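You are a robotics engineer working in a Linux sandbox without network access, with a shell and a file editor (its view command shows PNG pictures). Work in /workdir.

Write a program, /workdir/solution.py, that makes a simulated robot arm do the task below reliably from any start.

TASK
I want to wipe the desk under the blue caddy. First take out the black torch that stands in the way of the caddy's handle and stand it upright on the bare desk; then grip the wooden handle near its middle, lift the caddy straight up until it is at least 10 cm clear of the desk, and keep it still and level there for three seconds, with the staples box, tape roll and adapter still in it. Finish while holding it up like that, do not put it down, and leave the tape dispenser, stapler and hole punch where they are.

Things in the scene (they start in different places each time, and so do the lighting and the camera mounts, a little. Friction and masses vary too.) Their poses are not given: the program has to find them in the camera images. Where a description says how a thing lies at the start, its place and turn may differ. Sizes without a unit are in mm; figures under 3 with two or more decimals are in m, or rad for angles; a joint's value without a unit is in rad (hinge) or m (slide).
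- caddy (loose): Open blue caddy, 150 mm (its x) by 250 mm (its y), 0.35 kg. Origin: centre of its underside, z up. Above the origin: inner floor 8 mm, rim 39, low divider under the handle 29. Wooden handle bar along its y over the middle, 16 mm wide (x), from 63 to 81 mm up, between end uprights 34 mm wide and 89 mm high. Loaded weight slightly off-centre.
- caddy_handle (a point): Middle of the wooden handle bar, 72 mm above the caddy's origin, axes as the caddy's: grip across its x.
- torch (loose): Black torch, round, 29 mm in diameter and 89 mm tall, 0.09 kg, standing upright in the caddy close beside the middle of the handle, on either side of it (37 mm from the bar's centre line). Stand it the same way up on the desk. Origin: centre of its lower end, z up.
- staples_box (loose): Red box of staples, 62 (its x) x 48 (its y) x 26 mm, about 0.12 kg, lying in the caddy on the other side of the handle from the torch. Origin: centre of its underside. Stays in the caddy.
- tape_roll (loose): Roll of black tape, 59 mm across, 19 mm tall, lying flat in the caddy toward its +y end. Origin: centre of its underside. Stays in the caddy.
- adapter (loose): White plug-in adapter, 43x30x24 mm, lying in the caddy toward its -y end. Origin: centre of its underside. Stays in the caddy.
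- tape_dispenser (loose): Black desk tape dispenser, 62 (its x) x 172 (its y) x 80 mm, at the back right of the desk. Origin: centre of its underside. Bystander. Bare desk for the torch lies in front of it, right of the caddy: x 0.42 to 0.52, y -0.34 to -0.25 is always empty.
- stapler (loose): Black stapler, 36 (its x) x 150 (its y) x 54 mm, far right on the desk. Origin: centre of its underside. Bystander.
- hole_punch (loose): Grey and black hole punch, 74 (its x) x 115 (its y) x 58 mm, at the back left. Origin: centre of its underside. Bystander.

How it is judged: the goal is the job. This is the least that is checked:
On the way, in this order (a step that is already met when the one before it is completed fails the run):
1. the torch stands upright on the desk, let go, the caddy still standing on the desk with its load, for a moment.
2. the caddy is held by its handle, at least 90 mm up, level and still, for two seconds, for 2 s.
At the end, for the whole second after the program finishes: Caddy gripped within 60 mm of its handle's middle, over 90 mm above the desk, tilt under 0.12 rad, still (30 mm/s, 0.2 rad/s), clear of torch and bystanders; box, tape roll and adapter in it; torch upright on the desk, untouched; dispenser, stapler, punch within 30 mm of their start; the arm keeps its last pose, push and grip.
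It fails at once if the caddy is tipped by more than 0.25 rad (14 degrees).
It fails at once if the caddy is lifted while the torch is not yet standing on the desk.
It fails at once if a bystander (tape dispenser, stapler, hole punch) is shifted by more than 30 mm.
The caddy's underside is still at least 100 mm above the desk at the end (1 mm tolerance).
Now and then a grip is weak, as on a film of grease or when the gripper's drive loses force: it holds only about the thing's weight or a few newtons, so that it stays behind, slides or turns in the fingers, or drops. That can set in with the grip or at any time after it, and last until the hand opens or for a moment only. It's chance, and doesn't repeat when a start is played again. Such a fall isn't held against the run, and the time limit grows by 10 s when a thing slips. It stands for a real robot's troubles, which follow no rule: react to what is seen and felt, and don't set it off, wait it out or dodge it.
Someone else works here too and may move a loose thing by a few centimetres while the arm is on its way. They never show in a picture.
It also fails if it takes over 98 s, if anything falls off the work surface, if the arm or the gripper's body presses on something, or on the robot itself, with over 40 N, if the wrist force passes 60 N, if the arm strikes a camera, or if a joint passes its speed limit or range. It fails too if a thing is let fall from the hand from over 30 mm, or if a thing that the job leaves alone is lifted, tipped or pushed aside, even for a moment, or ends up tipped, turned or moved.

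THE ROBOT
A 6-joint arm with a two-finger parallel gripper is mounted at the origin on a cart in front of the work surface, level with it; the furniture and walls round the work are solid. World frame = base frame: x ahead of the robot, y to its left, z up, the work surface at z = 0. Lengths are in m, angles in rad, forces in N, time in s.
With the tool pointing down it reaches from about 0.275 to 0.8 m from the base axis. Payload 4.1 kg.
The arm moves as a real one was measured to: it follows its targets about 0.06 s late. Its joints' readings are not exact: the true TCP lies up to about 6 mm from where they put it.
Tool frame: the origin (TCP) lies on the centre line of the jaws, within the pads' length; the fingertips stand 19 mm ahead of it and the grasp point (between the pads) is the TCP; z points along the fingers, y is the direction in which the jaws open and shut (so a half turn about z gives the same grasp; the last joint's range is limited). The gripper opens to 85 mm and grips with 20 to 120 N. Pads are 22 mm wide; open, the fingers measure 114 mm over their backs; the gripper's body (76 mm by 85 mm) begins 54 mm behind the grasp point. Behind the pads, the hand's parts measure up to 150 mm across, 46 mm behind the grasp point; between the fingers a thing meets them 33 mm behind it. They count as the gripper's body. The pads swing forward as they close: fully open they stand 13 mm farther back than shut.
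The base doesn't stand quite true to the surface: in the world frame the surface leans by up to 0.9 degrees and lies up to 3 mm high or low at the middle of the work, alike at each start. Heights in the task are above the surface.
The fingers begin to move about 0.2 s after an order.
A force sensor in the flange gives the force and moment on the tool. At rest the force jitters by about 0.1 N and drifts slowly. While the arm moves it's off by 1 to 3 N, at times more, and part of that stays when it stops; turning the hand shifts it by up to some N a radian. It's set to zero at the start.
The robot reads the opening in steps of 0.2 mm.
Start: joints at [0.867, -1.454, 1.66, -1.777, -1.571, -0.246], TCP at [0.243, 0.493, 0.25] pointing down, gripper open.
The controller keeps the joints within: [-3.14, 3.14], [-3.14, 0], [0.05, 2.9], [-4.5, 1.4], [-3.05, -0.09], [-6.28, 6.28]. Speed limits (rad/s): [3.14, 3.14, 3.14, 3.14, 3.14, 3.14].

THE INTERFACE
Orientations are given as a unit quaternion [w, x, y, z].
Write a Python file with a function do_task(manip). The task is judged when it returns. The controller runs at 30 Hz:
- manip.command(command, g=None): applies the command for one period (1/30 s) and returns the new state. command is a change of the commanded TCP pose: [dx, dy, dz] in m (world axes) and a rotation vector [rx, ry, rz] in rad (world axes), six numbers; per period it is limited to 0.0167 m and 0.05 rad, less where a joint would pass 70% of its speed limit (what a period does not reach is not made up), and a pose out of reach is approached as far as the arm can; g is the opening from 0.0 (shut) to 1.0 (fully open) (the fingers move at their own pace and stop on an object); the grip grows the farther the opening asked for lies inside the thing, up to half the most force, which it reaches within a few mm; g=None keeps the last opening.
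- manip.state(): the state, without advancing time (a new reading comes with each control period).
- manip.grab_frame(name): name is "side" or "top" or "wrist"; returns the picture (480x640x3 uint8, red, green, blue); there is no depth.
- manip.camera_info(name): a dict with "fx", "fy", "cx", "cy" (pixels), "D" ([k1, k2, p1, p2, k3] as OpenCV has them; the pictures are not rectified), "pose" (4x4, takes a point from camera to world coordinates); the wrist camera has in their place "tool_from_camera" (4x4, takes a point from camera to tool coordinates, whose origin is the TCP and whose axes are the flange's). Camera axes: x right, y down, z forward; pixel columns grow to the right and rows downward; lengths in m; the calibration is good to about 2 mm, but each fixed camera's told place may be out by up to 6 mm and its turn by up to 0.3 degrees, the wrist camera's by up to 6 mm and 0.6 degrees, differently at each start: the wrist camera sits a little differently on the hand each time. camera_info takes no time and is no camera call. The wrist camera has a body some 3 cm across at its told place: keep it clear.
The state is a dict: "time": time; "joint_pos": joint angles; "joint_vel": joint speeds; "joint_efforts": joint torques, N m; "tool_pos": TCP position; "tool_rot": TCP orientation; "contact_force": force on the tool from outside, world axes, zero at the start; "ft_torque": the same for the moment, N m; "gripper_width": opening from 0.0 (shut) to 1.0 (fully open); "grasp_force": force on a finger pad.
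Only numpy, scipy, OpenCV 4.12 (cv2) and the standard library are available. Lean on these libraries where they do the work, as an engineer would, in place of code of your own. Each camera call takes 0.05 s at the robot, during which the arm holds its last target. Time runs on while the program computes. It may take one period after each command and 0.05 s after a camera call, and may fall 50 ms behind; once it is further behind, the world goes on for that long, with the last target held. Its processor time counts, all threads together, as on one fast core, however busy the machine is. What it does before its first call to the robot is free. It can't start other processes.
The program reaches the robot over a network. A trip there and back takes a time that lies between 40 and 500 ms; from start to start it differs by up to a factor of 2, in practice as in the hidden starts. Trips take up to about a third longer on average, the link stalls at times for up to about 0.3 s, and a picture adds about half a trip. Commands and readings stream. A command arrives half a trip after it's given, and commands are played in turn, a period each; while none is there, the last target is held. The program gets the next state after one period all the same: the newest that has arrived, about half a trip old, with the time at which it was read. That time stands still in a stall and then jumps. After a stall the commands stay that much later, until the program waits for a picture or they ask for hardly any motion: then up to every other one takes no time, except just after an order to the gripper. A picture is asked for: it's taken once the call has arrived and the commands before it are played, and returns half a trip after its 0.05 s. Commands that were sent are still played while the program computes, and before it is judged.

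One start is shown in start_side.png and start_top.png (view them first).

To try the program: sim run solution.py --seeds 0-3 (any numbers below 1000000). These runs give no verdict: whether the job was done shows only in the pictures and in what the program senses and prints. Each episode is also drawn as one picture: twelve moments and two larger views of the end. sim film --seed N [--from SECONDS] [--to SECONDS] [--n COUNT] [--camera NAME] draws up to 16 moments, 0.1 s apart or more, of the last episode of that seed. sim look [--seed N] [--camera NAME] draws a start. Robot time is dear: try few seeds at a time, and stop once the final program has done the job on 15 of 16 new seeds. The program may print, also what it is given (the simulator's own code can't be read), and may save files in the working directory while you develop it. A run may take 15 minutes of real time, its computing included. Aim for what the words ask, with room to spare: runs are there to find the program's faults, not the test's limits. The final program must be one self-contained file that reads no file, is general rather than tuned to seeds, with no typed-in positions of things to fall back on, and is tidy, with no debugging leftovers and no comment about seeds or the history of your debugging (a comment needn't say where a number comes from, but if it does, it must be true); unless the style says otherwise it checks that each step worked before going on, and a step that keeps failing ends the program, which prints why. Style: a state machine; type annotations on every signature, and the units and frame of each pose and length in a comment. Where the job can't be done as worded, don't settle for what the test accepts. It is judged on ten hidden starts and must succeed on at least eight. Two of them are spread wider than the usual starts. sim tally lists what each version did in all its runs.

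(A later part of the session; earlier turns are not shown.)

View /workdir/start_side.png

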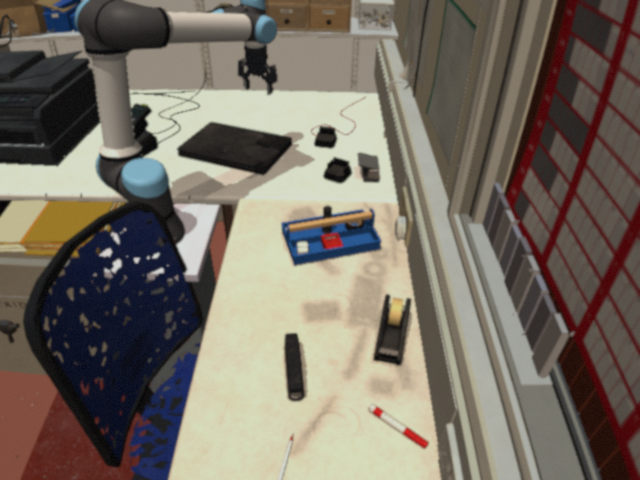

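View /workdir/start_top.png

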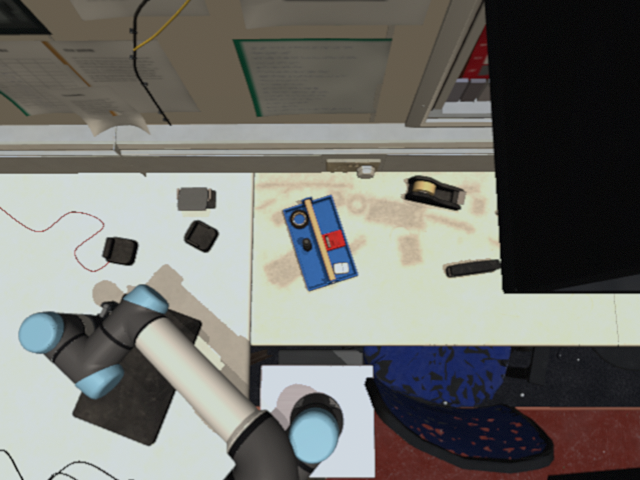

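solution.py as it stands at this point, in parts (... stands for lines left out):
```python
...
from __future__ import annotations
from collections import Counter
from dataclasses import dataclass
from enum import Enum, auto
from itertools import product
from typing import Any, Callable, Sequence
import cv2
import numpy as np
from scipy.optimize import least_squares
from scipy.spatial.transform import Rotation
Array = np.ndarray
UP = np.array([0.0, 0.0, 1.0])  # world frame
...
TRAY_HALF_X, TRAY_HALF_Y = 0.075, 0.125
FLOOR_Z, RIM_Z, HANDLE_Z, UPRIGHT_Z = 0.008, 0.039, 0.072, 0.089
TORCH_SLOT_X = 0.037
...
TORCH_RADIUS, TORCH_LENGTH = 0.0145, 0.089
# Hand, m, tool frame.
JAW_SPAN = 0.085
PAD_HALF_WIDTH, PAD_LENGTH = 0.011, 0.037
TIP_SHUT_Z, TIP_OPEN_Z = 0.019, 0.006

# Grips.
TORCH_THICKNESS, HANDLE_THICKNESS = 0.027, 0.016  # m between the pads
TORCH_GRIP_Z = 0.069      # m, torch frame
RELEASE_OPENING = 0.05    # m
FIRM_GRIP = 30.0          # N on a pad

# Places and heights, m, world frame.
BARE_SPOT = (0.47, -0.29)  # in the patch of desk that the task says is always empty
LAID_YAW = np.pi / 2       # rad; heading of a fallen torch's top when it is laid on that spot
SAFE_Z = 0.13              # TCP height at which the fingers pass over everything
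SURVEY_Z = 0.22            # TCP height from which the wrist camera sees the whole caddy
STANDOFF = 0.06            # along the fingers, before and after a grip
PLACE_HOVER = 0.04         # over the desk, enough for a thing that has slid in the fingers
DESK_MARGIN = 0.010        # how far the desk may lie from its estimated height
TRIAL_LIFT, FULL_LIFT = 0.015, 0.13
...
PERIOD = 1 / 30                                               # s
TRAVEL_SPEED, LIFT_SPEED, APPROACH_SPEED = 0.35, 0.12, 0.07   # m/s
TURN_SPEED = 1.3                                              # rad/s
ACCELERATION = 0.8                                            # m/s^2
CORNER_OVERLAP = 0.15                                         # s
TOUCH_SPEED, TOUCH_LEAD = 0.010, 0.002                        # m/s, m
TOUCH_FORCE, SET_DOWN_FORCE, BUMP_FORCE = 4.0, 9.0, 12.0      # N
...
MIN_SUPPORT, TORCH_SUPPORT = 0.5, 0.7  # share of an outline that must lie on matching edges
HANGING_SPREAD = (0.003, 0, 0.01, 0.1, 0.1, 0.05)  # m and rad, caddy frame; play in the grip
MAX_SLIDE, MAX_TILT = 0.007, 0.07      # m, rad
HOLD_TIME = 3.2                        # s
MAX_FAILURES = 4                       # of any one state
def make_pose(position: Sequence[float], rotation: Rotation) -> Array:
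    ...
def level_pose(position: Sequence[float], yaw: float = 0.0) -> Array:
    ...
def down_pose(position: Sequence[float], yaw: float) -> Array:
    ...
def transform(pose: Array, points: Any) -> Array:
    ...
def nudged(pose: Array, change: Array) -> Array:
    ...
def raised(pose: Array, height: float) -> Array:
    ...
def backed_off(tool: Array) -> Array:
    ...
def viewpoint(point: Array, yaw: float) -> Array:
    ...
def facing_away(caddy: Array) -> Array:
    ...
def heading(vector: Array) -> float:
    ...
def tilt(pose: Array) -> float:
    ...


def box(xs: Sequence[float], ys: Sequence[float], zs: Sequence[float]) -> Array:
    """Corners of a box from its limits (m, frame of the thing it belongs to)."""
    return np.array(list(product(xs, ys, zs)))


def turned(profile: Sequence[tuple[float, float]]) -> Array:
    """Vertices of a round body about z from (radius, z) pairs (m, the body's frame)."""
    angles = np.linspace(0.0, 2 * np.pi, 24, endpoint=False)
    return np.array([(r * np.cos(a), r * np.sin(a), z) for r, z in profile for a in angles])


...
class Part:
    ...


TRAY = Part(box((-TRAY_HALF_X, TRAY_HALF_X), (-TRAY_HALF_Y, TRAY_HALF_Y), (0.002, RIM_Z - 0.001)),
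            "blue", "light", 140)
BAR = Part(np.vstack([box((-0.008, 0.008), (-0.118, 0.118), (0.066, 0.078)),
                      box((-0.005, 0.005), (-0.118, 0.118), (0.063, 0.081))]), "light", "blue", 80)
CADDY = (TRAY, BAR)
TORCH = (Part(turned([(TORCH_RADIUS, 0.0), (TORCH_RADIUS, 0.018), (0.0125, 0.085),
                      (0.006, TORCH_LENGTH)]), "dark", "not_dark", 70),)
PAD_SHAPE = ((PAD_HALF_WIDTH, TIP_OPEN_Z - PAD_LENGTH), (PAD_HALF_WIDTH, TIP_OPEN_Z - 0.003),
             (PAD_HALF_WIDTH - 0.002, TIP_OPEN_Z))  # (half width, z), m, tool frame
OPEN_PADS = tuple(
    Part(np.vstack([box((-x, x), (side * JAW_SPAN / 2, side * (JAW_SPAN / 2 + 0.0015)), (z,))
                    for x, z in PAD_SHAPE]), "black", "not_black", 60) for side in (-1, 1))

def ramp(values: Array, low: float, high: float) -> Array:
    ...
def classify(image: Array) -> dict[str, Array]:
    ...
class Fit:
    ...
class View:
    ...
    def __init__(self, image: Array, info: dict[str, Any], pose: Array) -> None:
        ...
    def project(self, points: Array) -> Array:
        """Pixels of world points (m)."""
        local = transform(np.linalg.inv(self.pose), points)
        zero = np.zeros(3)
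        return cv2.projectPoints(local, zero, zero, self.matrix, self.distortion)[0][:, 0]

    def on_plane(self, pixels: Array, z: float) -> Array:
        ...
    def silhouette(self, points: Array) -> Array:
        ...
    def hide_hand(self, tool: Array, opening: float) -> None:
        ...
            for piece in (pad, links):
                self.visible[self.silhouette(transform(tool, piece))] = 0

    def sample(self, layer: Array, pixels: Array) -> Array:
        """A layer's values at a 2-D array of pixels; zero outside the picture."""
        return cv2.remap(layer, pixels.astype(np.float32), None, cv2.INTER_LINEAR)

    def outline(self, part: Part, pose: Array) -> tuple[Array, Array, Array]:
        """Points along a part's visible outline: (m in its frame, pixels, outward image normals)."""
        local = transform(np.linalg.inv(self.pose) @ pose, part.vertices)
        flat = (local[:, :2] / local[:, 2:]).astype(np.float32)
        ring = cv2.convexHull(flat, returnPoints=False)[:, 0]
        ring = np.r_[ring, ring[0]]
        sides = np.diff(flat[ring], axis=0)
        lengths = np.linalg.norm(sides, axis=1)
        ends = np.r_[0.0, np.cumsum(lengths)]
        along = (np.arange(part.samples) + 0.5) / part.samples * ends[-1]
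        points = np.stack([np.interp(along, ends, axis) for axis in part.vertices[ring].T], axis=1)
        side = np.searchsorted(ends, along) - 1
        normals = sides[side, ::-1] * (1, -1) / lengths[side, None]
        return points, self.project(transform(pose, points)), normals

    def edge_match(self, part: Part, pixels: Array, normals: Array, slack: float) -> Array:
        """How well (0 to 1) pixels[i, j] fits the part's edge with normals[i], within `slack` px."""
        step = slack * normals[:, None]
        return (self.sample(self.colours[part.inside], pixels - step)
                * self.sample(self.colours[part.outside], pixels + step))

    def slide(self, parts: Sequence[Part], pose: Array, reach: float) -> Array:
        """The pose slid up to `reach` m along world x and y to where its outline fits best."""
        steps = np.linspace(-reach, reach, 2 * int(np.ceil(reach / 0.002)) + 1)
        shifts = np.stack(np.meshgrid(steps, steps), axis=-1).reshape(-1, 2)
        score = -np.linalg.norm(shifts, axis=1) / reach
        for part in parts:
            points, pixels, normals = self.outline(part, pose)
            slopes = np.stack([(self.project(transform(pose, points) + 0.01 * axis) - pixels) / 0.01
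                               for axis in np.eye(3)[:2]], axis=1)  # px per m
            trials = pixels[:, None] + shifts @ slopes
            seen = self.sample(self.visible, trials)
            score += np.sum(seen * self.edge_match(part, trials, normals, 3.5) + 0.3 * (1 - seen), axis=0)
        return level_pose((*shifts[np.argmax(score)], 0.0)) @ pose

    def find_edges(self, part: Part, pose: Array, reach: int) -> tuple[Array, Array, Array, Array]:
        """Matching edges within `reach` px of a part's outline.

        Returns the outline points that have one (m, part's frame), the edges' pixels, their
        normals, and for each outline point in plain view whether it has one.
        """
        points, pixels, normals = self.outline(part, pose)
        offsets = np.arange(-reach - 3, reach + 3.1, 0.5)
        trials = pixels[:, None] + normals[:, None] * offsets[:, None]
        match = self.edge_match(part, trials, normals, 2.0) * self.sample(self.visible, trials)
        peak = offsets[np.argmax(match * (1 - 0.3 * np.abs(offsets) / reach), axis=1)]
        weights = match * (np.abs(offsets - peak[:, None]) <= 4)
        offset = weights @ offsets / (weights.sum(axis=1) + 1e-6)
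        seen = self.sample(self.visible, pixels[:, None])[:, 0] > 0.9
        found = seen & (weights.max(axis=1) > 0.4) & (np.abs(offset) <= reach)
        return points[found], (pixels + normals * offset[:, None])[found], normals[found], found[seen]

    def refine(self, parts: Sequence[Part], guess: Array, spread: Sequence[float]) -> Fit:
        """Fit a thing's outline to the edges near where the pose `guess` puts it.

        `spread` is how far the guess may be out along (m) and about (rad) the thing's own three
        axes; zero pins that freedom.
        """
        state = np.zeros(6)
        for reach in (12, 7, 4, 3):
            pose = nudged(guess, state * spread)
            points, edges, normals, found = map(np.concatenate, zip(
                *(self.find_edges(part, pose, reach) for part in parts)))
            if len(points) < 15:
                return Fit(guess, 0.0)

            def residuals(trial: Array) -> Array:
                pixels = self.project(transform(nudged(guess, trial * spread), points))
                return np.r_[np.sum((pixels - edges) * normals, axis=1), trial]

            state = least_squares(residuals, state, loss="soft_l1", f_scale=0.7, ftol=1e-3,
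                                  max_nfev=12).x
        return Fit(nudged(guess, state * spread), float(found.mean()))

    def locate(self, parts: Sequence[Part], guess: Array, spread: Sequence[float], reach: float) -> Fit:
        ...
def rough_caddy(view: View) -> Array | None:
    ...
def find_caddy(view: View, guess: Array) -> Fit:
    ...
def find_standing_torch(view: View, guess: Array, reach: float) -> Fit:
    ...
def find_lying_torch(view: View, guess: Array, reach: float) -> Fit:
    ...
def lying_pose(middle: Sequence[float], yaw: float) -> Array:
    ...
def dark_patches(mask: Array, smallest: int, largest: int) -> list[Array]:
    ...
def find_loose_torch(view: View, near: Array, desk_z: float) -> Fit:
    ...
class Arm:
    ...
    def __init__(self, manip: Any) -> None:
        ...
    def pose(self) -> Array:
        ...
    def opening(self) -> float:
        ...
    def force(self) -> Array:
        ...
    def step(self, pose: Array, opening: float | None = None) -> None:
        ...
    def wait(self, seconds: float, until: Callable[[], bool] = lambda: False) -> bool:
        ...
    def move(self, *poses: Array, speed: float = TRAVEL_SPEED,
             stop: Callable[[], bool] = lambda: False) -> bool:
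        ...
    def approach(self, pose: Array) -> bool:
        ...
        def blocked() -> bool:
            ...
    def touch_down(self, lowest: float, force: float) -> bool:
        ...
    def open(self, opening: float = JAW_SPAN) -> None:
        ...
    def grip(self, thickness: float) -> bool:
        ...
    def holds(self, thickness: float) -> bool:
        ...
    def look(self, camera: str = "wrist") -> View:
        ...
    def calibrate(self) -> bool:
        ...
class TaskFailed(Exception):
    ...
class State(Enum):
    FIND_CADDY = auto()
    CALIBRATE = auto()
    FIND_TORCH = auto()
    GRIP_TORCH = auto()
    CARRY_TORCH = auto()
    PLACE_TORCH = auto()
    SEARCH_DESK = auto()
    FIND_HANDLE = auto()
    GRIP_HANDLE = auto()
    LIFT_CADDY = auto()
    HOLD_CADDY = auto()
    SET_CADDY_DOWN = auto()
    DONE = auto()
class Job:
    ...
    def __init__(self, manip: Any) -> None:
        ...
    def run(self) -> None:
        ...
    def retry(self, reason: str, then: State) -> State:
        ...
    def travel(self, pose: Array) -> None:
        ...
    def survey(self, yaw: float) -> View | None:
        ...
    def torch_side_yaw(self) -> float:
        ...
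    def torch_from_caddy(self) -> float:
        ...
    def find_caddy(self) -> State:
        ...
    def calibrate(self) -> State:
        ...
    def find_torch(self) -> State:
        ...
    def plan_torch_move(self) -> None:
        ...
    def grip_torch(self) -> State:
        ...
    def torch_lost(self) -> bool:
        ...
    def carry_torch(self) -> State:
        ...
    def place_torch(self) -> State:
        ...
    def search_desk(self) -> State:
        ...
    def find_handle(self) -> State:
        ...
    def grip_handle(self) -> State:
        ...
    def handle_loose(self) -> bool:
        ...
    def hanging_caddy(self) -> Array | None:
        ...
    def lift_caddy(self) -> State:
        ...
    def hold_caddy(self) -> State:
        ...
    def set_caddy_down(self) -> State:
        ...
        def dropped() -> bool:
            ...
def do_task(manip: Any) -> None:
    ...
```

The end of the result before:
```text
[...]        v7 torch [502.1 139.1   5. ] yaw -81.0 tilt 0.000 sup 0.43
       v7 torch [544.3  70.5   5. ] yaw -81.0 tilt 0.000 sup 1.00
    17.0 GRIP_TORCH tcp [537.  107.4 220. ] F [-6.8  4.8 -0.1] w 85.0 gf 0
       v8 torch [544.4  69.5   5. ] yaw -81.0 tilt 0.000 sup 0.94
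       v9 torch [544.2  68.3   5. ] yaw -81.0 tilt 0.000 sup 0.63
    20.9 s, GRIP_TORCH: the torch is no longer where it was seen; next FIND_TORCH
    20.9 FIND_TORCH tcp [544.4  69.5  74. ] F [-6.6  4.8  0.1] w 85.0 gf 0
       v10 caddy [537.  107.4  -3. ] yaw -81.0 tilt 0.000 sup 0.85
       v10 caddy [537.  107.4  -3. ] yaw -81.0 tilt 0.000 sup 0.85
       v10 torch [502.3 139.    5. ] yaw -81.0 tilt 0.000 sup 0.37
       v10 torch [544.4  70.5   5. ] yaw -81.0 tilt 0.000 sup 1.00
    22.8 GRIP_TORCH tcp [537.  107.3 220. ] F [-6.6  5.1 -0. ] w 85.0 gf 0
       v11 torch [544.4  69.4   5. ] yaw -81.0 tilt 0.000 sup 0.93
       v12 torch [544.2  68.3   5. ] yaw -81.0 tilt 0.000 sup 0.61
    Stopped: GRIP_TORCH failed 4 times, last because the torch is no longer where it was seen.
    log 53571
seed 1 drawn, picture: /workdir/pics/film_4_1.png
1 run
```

```bash
cd /workdir; cat > show.py <<'E'
import sys,pickle
from solution import *
L=pickle.load(open(f'd/r{sys.argv[1]}.pkl','rb')); ids=[int(a) for a in sys.argv[2:]] or range(len(L['views']))
out=[]
for i in ids:
    r=L['views'][i]; v=View(r['im'],L['info'],r['pose']); im=r['im'][...,::-1].copy()
    n,pose,sup=max(r['fits'],key=lambda f:f[2]+(f[0]=='torch')*.3)
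    if n!='pads':
        v.hide_hand(r['pose']@np.linalg.inv(r['mount']),r['s']['gripper_width']*.085)
        cv2.drawContours(im,cv2.findContours((v.visible==0).astype(np.uint8),0,1)[0],-1,(255,255,0),1)
    for p in dict(caddy=CADDY,torch=TORCH,pads=OPEN_PADS)[n]:
        for q in v.outline(p,pose)[1]: cv2.circle(im,tuple((q*16).astype(int)),14,(0,0,255),-1,cv2.LINE_AA,4)
        for q in v.find_edges(p,pose,3)[1]: cv2.circle(im,tuple((q*16).astype(int)),14,(0,255,0),-1,cv2.LINE_AA,4)
    cv2.putText(im,f"{i} {r['st']} {sup:.2f}",(5,20),0,.6,(0,0,255),2); out.append(im)
while len(out)%3: out.append(out[0]*0)
cv2.imwrite('d/m.png',np.vstack([np.hstack(out[i:i+3]) for i in range(0,len(out),3)]))
E
python3 show.py 53571 1 2 3
```

View /workdir/d/m.png

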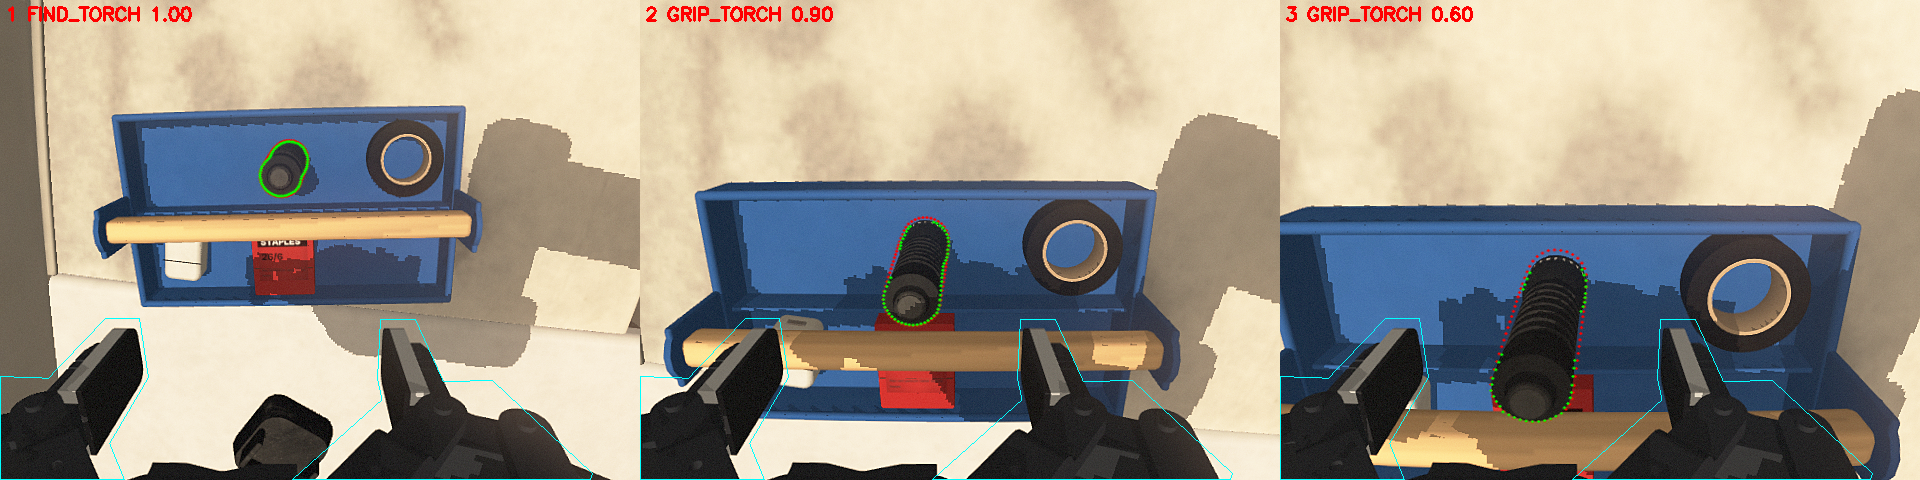

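```bash
cd /workdir; cat > t2.py <<'E'
import pickle
from solution import *
from scipy.optimize import minimize
L=pickle.load(open('d/r53571.pkl','rb'))
r=L['views'][3]; v=View(r['im'],L['info'],r['pose']); pose=r['fits'][0][1]
S=5; x0,y0,w,h=190,230,140,200
im=cv2.resize((255*(r['im'][y0:y0+h,x0:x0+w,::-1]/255.)**.5).astype(np.uint8),None,fx=S,fy=S,interpolation=cv2.INTER_CUBIC)
D=cv2.resize(v.colours['dark'][y0:y0+h,x0:x0+w],None,fx=S,fy=S)
def mask(p):
    m=np.zeros(D.shape,np.uint8); P=pose@level_pose((p[0]/1e3,p[1]/1e3,0))
    for prof in ([(p[2],0),(p[2],p[3])],[(p[4],p[3]),(p[4],p[5])],[(p[6],p[5]),(p[6],p[7]),(6,89)]):
        q=(v.project(transform(P,turned(np.array(prof)/1e3)))-(x0,y0)+.5)*S
        cv2.fillConvexPoly(m,cv2.convexHull(q.round().astype(np.int32)),1)
    return m
R=minimize(lambda p:np.abs(mask(p)-D).sum(),[0,0,14,18,11.5,65,12.5,84],method='Nelder-Mead',options=dict(initial_simplex=np.array([0,0,14,18,11.5,65,12.5,84])+np.vstack([np.zeros(8),np.diag([1,1,1,5,1,5,1,3])]),maxfev=1200))
print(R.x,R.fun)
im2=im.copy();cv2.drawContours(im2,cv2.findContours(mask(R.x),0,1)[0],-1,(0,0,255),1); cv2.imwrite('d/m.png',np.hstack([im,im2]))
E
python3 t2.py
```

View /workdir/d/m.png

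```text
[-0.70117121  0.1684818  13.08011097 23.41290941 12.06732652 68.39761895
 12.09220434 84.55252018] 12320.4970703125
```

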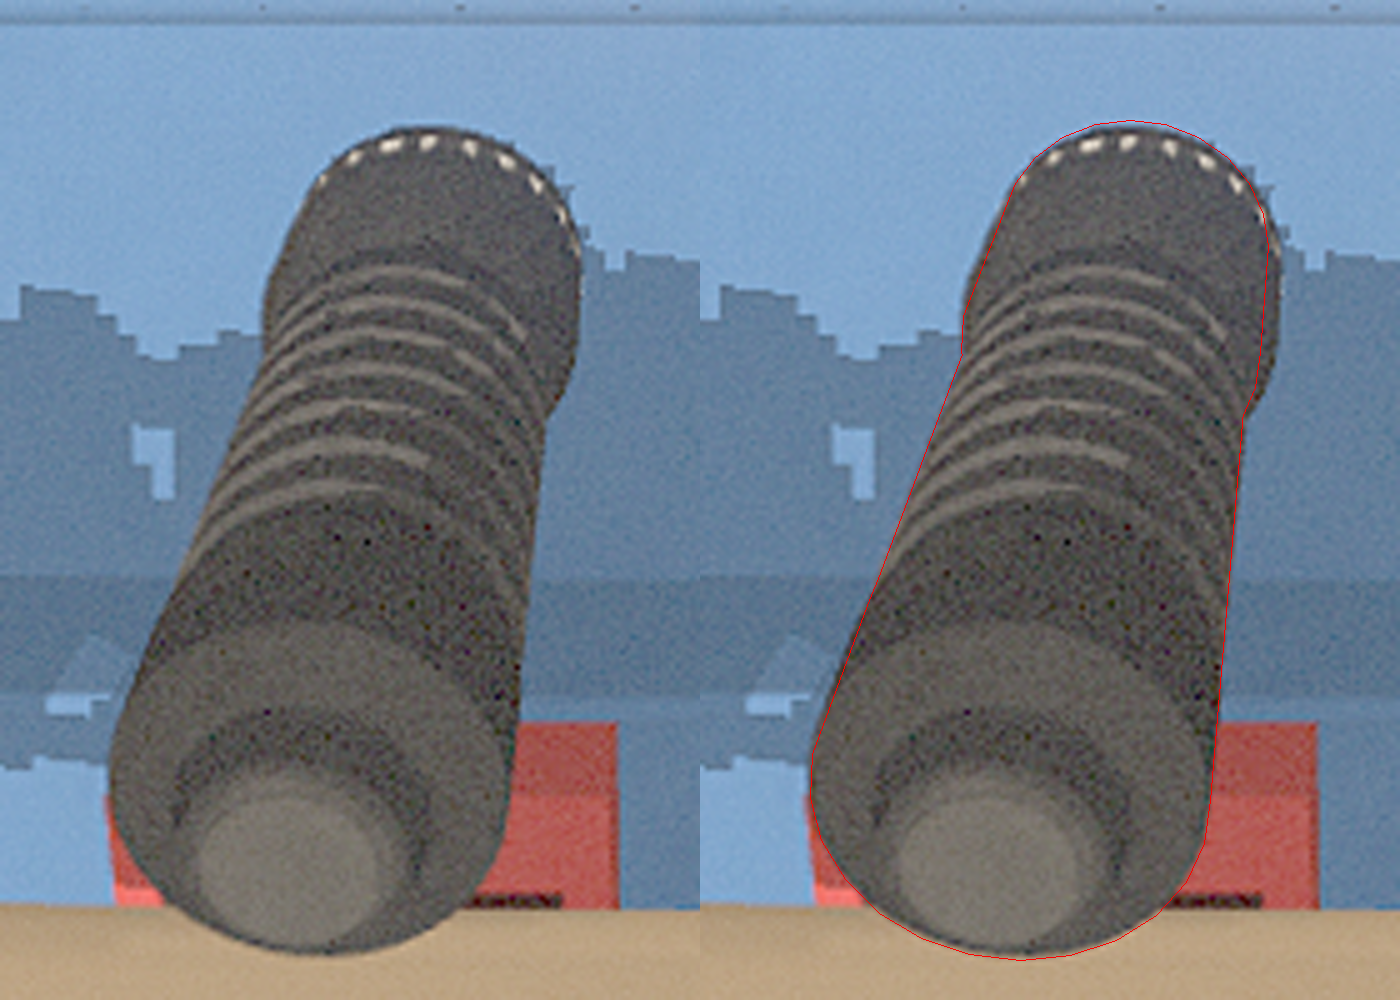

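```bash
cd /workdir; python3 - <<'E'
s=open('solution.py').read()
def rep(a,b,n=1):
    global s
    assert s.count(a)>=1,a
    s=s.replace(a,b)
rep('''TORCH = (Part(turned([(TORCH_RADIUS, 0.0), (TORCH_RADIUS, 0.018), (0.0125, 0.085),
                      (0.006, TORCH_LENGTH)]), "dark", "not_dark", 70),)''','''TORCH = (Part(cylinder(0.0142, 0.001, 0.022), "dark", "not_dark", 40),        # head
         Part(cylinder(0.012, 0.022, 0.083), "dark", "not_dark", 60),         # barrel
         Part(cylinder(0.007, 0.083, TORCH_LENGTH), "dark", "not_dark", 14))  # button''')
a=s.index('def turned(');b=s.index('# ------',a)
s=s[:a]+'''def cylinder(radius: float, bottom: float, top: float) -> Array:
    """Vertices of a cylinder about z (m, frame of the thing it belongs to)."""
    angles = np.linspace(0.0, 2 * np.pi, 24, endpoint=False)
    return np.array([(radius * np.cos(a), radius * np.sin(a), z) for z in (bottom, top) for a in angles])


'''+s[b:]
a=s.index('    def outline(');b=s.index('    def edge_match')
s=s[:a]+'''    def outline(self, part: Part, parts: Sequence[Part], pose: Array) -> tuple[Array, Array, Array]:
        """Points along the outline of one of a thing's parts, less where it merges with another.

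        Returns them in m in the thing's frame and in pixels, and their outward image normals.
        """
        to_camera = np.linalg.inv(self.pose) @ pose

        def flatten(points: Array) -> Array:
            local = transform(to_camera, points)
            return (local[:, :2] / local[:, 2:]).astype(np.float32)

        flat = flatten(part.vertices)
        ring = cv2.convexHull(flat, returnPoints=False)[:, 0]
        ring = np.r_[ring, ring[0]]
        sides = np.diff(flat[ring], axis=0)
        lengths = np.linalg.norm(sides, axis=1)
        ends = np.r_[0.0, np.cumsum(lengths)]
        along = (np.arange(part.samples) + 0.5) / part.samples * ends[-1]
        points = np.stack([np.interp(along, ends, axis) for axis in part.vertices[ring].T], axis=1)
        side = np.searchsorted(ends, along) - 1
        normals = sides[side, ::-1] * (1, -1) / lengths[side, None]
        free = np.ones(len(points), bool)
        for other in parts:
            if other is not part and other.inside == part.inside:
                hull = cv2.convexHull(flatten(other.vertices))
                free &= [cv2.pointPolygonTest(hull, point, False) < 0 for point in flatten(points).tolist()]
        return points[free], self.project(transform(pose, points))[free], normals[free]

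'''+s[b:]
rep('''            points, pixels, normals = self.outline(part, pose)
            slopes = np.stack([(self.project(transform(pose, points) + 0.01 * axis) - pixels) / 0.01
''','''            points, pixels, normals = self.outline(part, parts, pose)
            slopes = np.stack([(self.project(transform(pose, points) + 0.01 * axis) - pixels) / 0.01
''')
rep('''    def find_edges(self, part: Part, pose: Array, reach: int) -> tuple[Array, Array, Array, Array]:''','''    def find_edges(self, part: Part, parts: Sequence[Part], pose: Array,
                   reach: int) -> tuple[Array, Array, Array, Array]:''')
rep('= self.outline(part, pose)','= self.outline(part, parts, pose)')
rep('self.find_edges(part, pose, reach)','self.find_edges(part, parts, pose, reach)')
rep('''        """Pixels of world points (m)."""
''','''        """Pixels of world points (m)."""
        if not len(points):
            return np.empty((0, 2))
''')
rep('''        return cv2.remap(''','''        if not len(pixels):
            return np.empty(pixels.shape[:2])
        return cv2.remap(''')
rep('0.027, 0.016','0.026, 0.016')
open('solution.py','w').write(s)
s=open('show.py').read()
s=s.replace("for p in dict(caddy=CADDY,torch=TORCH,pads=OPEN_PADS)[n]:","ps=dict(caddy=CADDY,torch=TORCH,pads=OPEN_PADS)[n]\n    for p in ps:").replace('(p,pose','(p,ps,pose')
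open('show.py','w').write(s)
E
cat > t2.py <<'E'
import pickle,time
from solution import *
L=pickle.load(open('d/r53571.pkl','rb'))
for i in (1,2,3,6):
    r=L['views'][i]; v=View(r['im'],L['info'],r['pose']); t=time.time(); f=find_standing_torch(v,r['fits'][-1][1],.04); print(f.pose[:3,3],f.support,time.time()-t)
E
python3 t2.py && cat solution.py hooks.py > dev.py && sim run dev.py --seeds 1
```

```text
[0.54467279 0.07092289 0.00547522] 1.0 0.028827428817749023
[0.54423425 0.07044179 0.00547522] 1.0 0.02687239646911621
[0.54425889 0.07007032 0.00547522] 1.0 0.027715682983398438
[0.54427889 0.07051943 0.0049248 ] 1.0 0.02752518653869629
seed 1: ran (38.11 s, 0.55 s of it while the program computed)
  peaks (forces smoothed over 0.04 s; joint_speed as a share of its limit): {'wrist_N': 17.78, 'joint_speed': 0.25}
  printed:
    0.5 FIND_CADDY tcp [243.1 493.4 250.3] F [-0.1  0.2 -0.1] w 85.0 gf 0
    0.5 CALIBRATE tcp [243.1 493.4 250.3] F [-0.1  0.2 -0.1] w 85.0 gf 0
       v0 pads [-1.4 -4.5 -2.9] yaw -0.0 tilt 0.000 sup 0.77
    3.8 FIND_TORCH tcp [535.4 113.1 220.2] F [-6.8  5.1 -0.2] w 85.0 gf 0
       v1 caddy [537.1 107.1  -2.5] yaw -81.0 tilt 0.000 sup 0.85
       v1 caddy [537.1 107.1  -2.5] yaw -81.0 tilt 0.000 sup 0.85
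       v1 torch [502.9 141.1   5.5] yaw -81.0 tilt 0.000 sup 0.45
       v1 torch [544.7  70.9   5.5] yaw -81.0 tilt 0.000 sup 1.00
    5.2 GRIP_TORCH tcp [537.3 110.7 220. ] F [-7.   5.4  0.1] w 85.0 gf 0
       v2 torch [544.3  70.5   5.5] yaw -81.0 tilt 0.000 sup 1.00
       v3 torch [544.3  70.1   5.5] yaw -81.0 tilt 0.000 sup 1.00
    10.9 CARRY_TORCH tcp [544.5  70.1  74.7] F [-7.6  5.   3.6] w 27.6 gf 59
    13.2 PLACE_TORCH tcp [ 471.3 -283.8  130.2] F [-7.1  4.4  0.5] w 27.6 gf 59
       v4 torch [ 469.9 -291.    38. ] yaw -81.0 tilt 0.000 sup 1.00
       v4 torch [ 469.9 -291.    38. ] yaw -81.0 tilt 0.000 sup 1.00
       v4 torch [ 469.9 -291.    38. ] yaw -81.0 tilt 0.000 sup 1.00
       v5 torch [ 469.6 -289.    -2.5] yaw -81.0 tilt 0.000 sup 0.92
    20.0 FIND_HANDLE tcp [ 470.  -290.   127.9] F [-6.6  4.7 -0. ] w 85.0 gf 0
       v6 caddy [535.  106.4  -1.5] yaw -81.0 tilt 0.000 sup 0.84
       v6 caddy [535.  106.4  -1.5] yaw -81.0 tilt 0.000 sup 0.84
    22.8 GRIP_HANDLE tcp [537.1 107.1 220. ] F [-4.  -0.8  0.1] w 85.0 gf 0
       v7 caddy [535.8 106.1  -1.8] yaw -81.0 tilt 0.000 sup 0.79
       v8 caddy [535.8 106.   -2.9] yaw -81.0 tilt 0.000 sup 0.86
       v9 caddy [535.8 106.2  -2.3] yaw -80.9 tilt 0.016 sup 0.86
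    29.1 LIFT_CADDY tcp [535.9 105.8  67.2] F [-4.9 -2.7  2.2] w 15.1 gf 59
       v10 caddy [535.3 106.4  12.1] yaw -80.9 tilt 0.018 sup 0.86
       v11 caddy [535.3 106.4 126.8] yaw -80.9 tilt 0.016 sup 0.86
    32.4 HOLD_CADDY tcp [535.5 106.  196.5] F [-3.9 -0.4 -6.3] w 15.1 gf 59
       v12 caddy [535.3 106.4 126.8] yaw -80.9 tilt 0.016 sup 0.86
       v13 caddy [535.3 106.4 126.9] yaw -80.9 tilt 0.016 sup 0.86
       v14 caddy [535.3 106.4 126.8] yaw -80.9 tilt 0.016 sup 0.86
       v15 caddy [535.3 106.4 126.8] yaw -80.9 tilt 0.016 sup 0.86
       v16 caddy [535.3 106.4 126.8] yaw -80.9 tilt 0.016 sup 0.86
       v17 caddy [535.3 106.4 126.8] yaw -80.9 tilt 0.016 sup 0.86
    Done: the torch stands on the desk and the caddy is held up, level and still.
    log 53571
seed 1 drawn, picture: /workdir/pics/film_5_1.png
1 run
```

```bash
cd /workdir; python3 show.py 53571 4 5 6 7 9 17; python3 -c "
import pickle,numpy as np
np.set_printoptions(precision=1,suppress=True,linewidth=200,threshold=99999)
T=np.array(pickle.load(open('d/r53571.pkl','rb'))['trace'])
m=(T[:,0]>14.5)&(T[:,0]<18.5); print((T[m][:,[0,3,6,7,8,9,10,11]]*[10,1e3,1e3,1,1,1,1e3,1])[::2])
m=(T[:,0]>9.1)&(T[:,0]<11); print((T[m][:,[0,3,6,7,8,9,10,11]]*[10,1e3,1e3,1,1,1,1e3,1])[::3])"
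```

View /workdir/d/m.png

View /workdir/pics/film_5_1.png

```text
[[145.2  76.5  91.2  -7.2   5.6  -0.7  27.6  59. ]
 [145.9  76.5  84.9  -6.6   5.4  -0.3  27.6  59. ]
 [146.7  76.5  79.4  -6.4   4.9  -1.3  27.6  59. ]
 [147.2  76.5  76.8  -6.7   4.9  -1.5  27.6  59. ]
 [147.8  76.5  76.2  -6.5   4.9  -1.2  27.6  59. ]
 [148.5  75.8  76.3  -6.8   5.1  -0.4  27.6  59. ]
 [149.1  75.1  76.4  -6.8   5.   -0.6  27.6  59. ]
 [149.8  74.7  76.4  -6.7   5.2  -0.6  27.6  59. ]
 [150.6  74.7  76.4  -6.5   5.1  -0.8  27.6  59. ]
 [151.2  74.7  76.3  -6.8   4.9  -0.3  27.6  59. ]
 [151.9  74.4  75.8  -6.9   4.9  -0.9  27.6  59. ]
 [152.5  73.9  75.3  -6.7   5.2  -1.1  27.6  59. ]
 [153.2  73.3  74.7  -6.6   5.   -1.2  27.6  59. ]
 [153.8  72.9  74.6  -6.5   4.9  -0.8  27.6  59. ]
 [154.4  72.9  74.6  -6.6   4.9  -0.6  27.6  59. ]
 [155.2  72.8  74.4  -6.8   5.1  -0.8  27.6  59. ]
 [155.3  72.6  74.3  -6.7   5.1  -0.9  27.6  59. ]
 [156.5  72.3  73.6  -6.9   4.9  -1.1  27.6  59. ]
 [156.9  71.8  73.2  -6.7   5.   -1.1  27.6  59. ]
 [157.9  71.2  72.8  -6.8   5.1  -0.9  27.6  59. ]
 [158.3  71.1  72.8  -6.9   5.1  -0.8  27.6  59. ]
 [158.8  71.1  72.7  -7.1   5.   -0.8  27.6  59. ]
 [159.8  70.8  72.4  -7.    5.   -0.6  27.6  59. ]
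 [160.6  70.3  71.7  -7.1   4.7  -0.9  27.6  59. ]
 [161.2  69.8  71.2  -7.1   4.8  -0.9  27.6  59. ]
 [161.9  69.3  71.   -6.8   4.8  -0.7  27.6  59. ]
 [162.5  69.3  71.   -7.    4.8  -0.7  27.6  59. ]
 [163.2  69.3  70.9  -6.8   4.9  -0.5  27.6  59. ]
 [163.7  69.   70.7  -7.    4.7  -0.5  27.6  59. ]
 [164.3  68.8  70.2  -6.9   4.8  -0.5  27.6  59. ]
 [165.2  68.2  69.5  -6.9   4.9  -1.   27.6  59. ]
 [165.8  67.6  69.2  -6.9   4.9  -0.8  27.6  59. ]
 [166.5  67.5  69.2  -6.8   5.1  -0.5  27.6  59. ]
 [167.2  67.5  69.1  -6.9   5.2  -0.4  27.6  59. ]
 [167.9  67.3  68.8  -7.    5.   -0.5  27.6  59. ]
 [168.5  66.8  68.3  -6.9   5.1  -0.7  27.6  59. ]
 [168.9  66.6  68.   -6.6   5.1  -0.7  27.6  59. ]
 [169.7  66.4  67.6  -7.9   5.5   3.8  27.6  59.3]
 [170.7  67.1  67.6  -8.    5.6   3.7  27.6  59.3]
 [171.2  67.8  67.6  -8.5   6.2   6.5  27.6  59.7]
 [171.9  67.9  67.5  -9.5   7.7  13.6  27.6  60.5]
 [172.7  67.9  67.4 -10.3   8.   17.7  27.6  61. ]
 [173.2  67.9  67.4  -9.8   7.9  16.8  27.6  61. ]
 [173.6  67.9  67.5  -7.9   6.4   9.3  27.6  60.1]
 [174.4  67.9  67.8  -6.9   5.1  -0.8  27.6  59. ]
 [175.2  67.9  67.9  -6.5   4.9  -0.5  27.6  59. ]
 [175.8  67.9  67.9  -6.5   5.1  -0.7  27.6  59. ]
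 [176.5  67.9  67.9  -6.8   5.   -0.8  27.6  59. ]
 [177.2  67.9  67.9  -6.8   5.4   0.3  34.7   0. ]
 [177.9  67.9  67.9  -6.7   5.2   0.2  44.5   0. ]
 [178.3  67.9  67.9  -6.8   5.3   0.2  49.5   0. ]
 [179.3  69.6  67.9  -6.8   5.5   0.2  50.    0. ]
 [179.8  74.3  67.9  -6.7   5.3   0.1  50.    0. ]
 [180.7  81.7  67.9  -6.8   5.3   0.3  50.    0. ]
 [181.2  90.9  67.9  -6.7   5.2   0.2  50.    0. ]
 [181.9 100.8  67.9  -6.7   5.1   0.3  50.    0. ]
 [182.3 110.4  68.   -6.8   5.2  -0.1  50.    0. ]
 [183.2 118.6  71.2  -6.6   5.2  -0.8  50.    0. ]
 [183.9 124.6  77.   -5.9   4.9  -1.   50.    0. ]
 [184.6 127.6  85.2  -6.8   4.7  -0.5  50.    0. ]]
[[ 92.5  74.5  74.5  -6.7   5.2   0.3  85.    0. ]
 [ 93.7  74.5  74.5  -6.7   5.    0.4  85.    0. ]
 [ 94.7  74.5  74.5  -6.8   5.1   0.4  85.    0. ]
 [ 95.8  74.5  74.5  -6.9   5.1   0.5  85.    0. ]
 [ 96.8  74.5  74.5  -6.7   5.2   0.3  85.    0. ]
 [ 97.6  74.5  74.5  -7.    5.    0.5  85.    0. ]
 [ 98.5  74.5  74.5  -7.1   5.2   0.5  85.    0. ]
 [ 99.7  74.5  74.5  -7.    5.1   0.4  85.    0. ]
 [100.7  74.5  74.5  -7.    5.2   0.3  85.    0. ]
 [101.7  74.5  74.5  -6.9   5.1   0.5  81.6   0. ]
 [102.6  74.5  74.5  -6.9   5.3   0.3  69.4   0. ]
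 [103.8  74.5  74.5  -6.9   5.2   0.4  52.6   0. ]
 [104.8  74.5  74.5  -7.    5.1   0.3  37.3   0. ]
 [105.5  74.5  74.6  -6.9   4.6   4.2  27.6  58.8]
 [106.7  74.5  74.7  -7.6   5.1   3.8  27.6  58.8]
 [107.7  74.5  74.7  -7.5   4.8   3.6  27.6  58.8]
 [108.8  74.5  74.7  -7.6   5.    3.6  27.6  58.8]
 [109.3  78.4  74.7  -7.7   4.8   3.6  27.6  58.8]]
```

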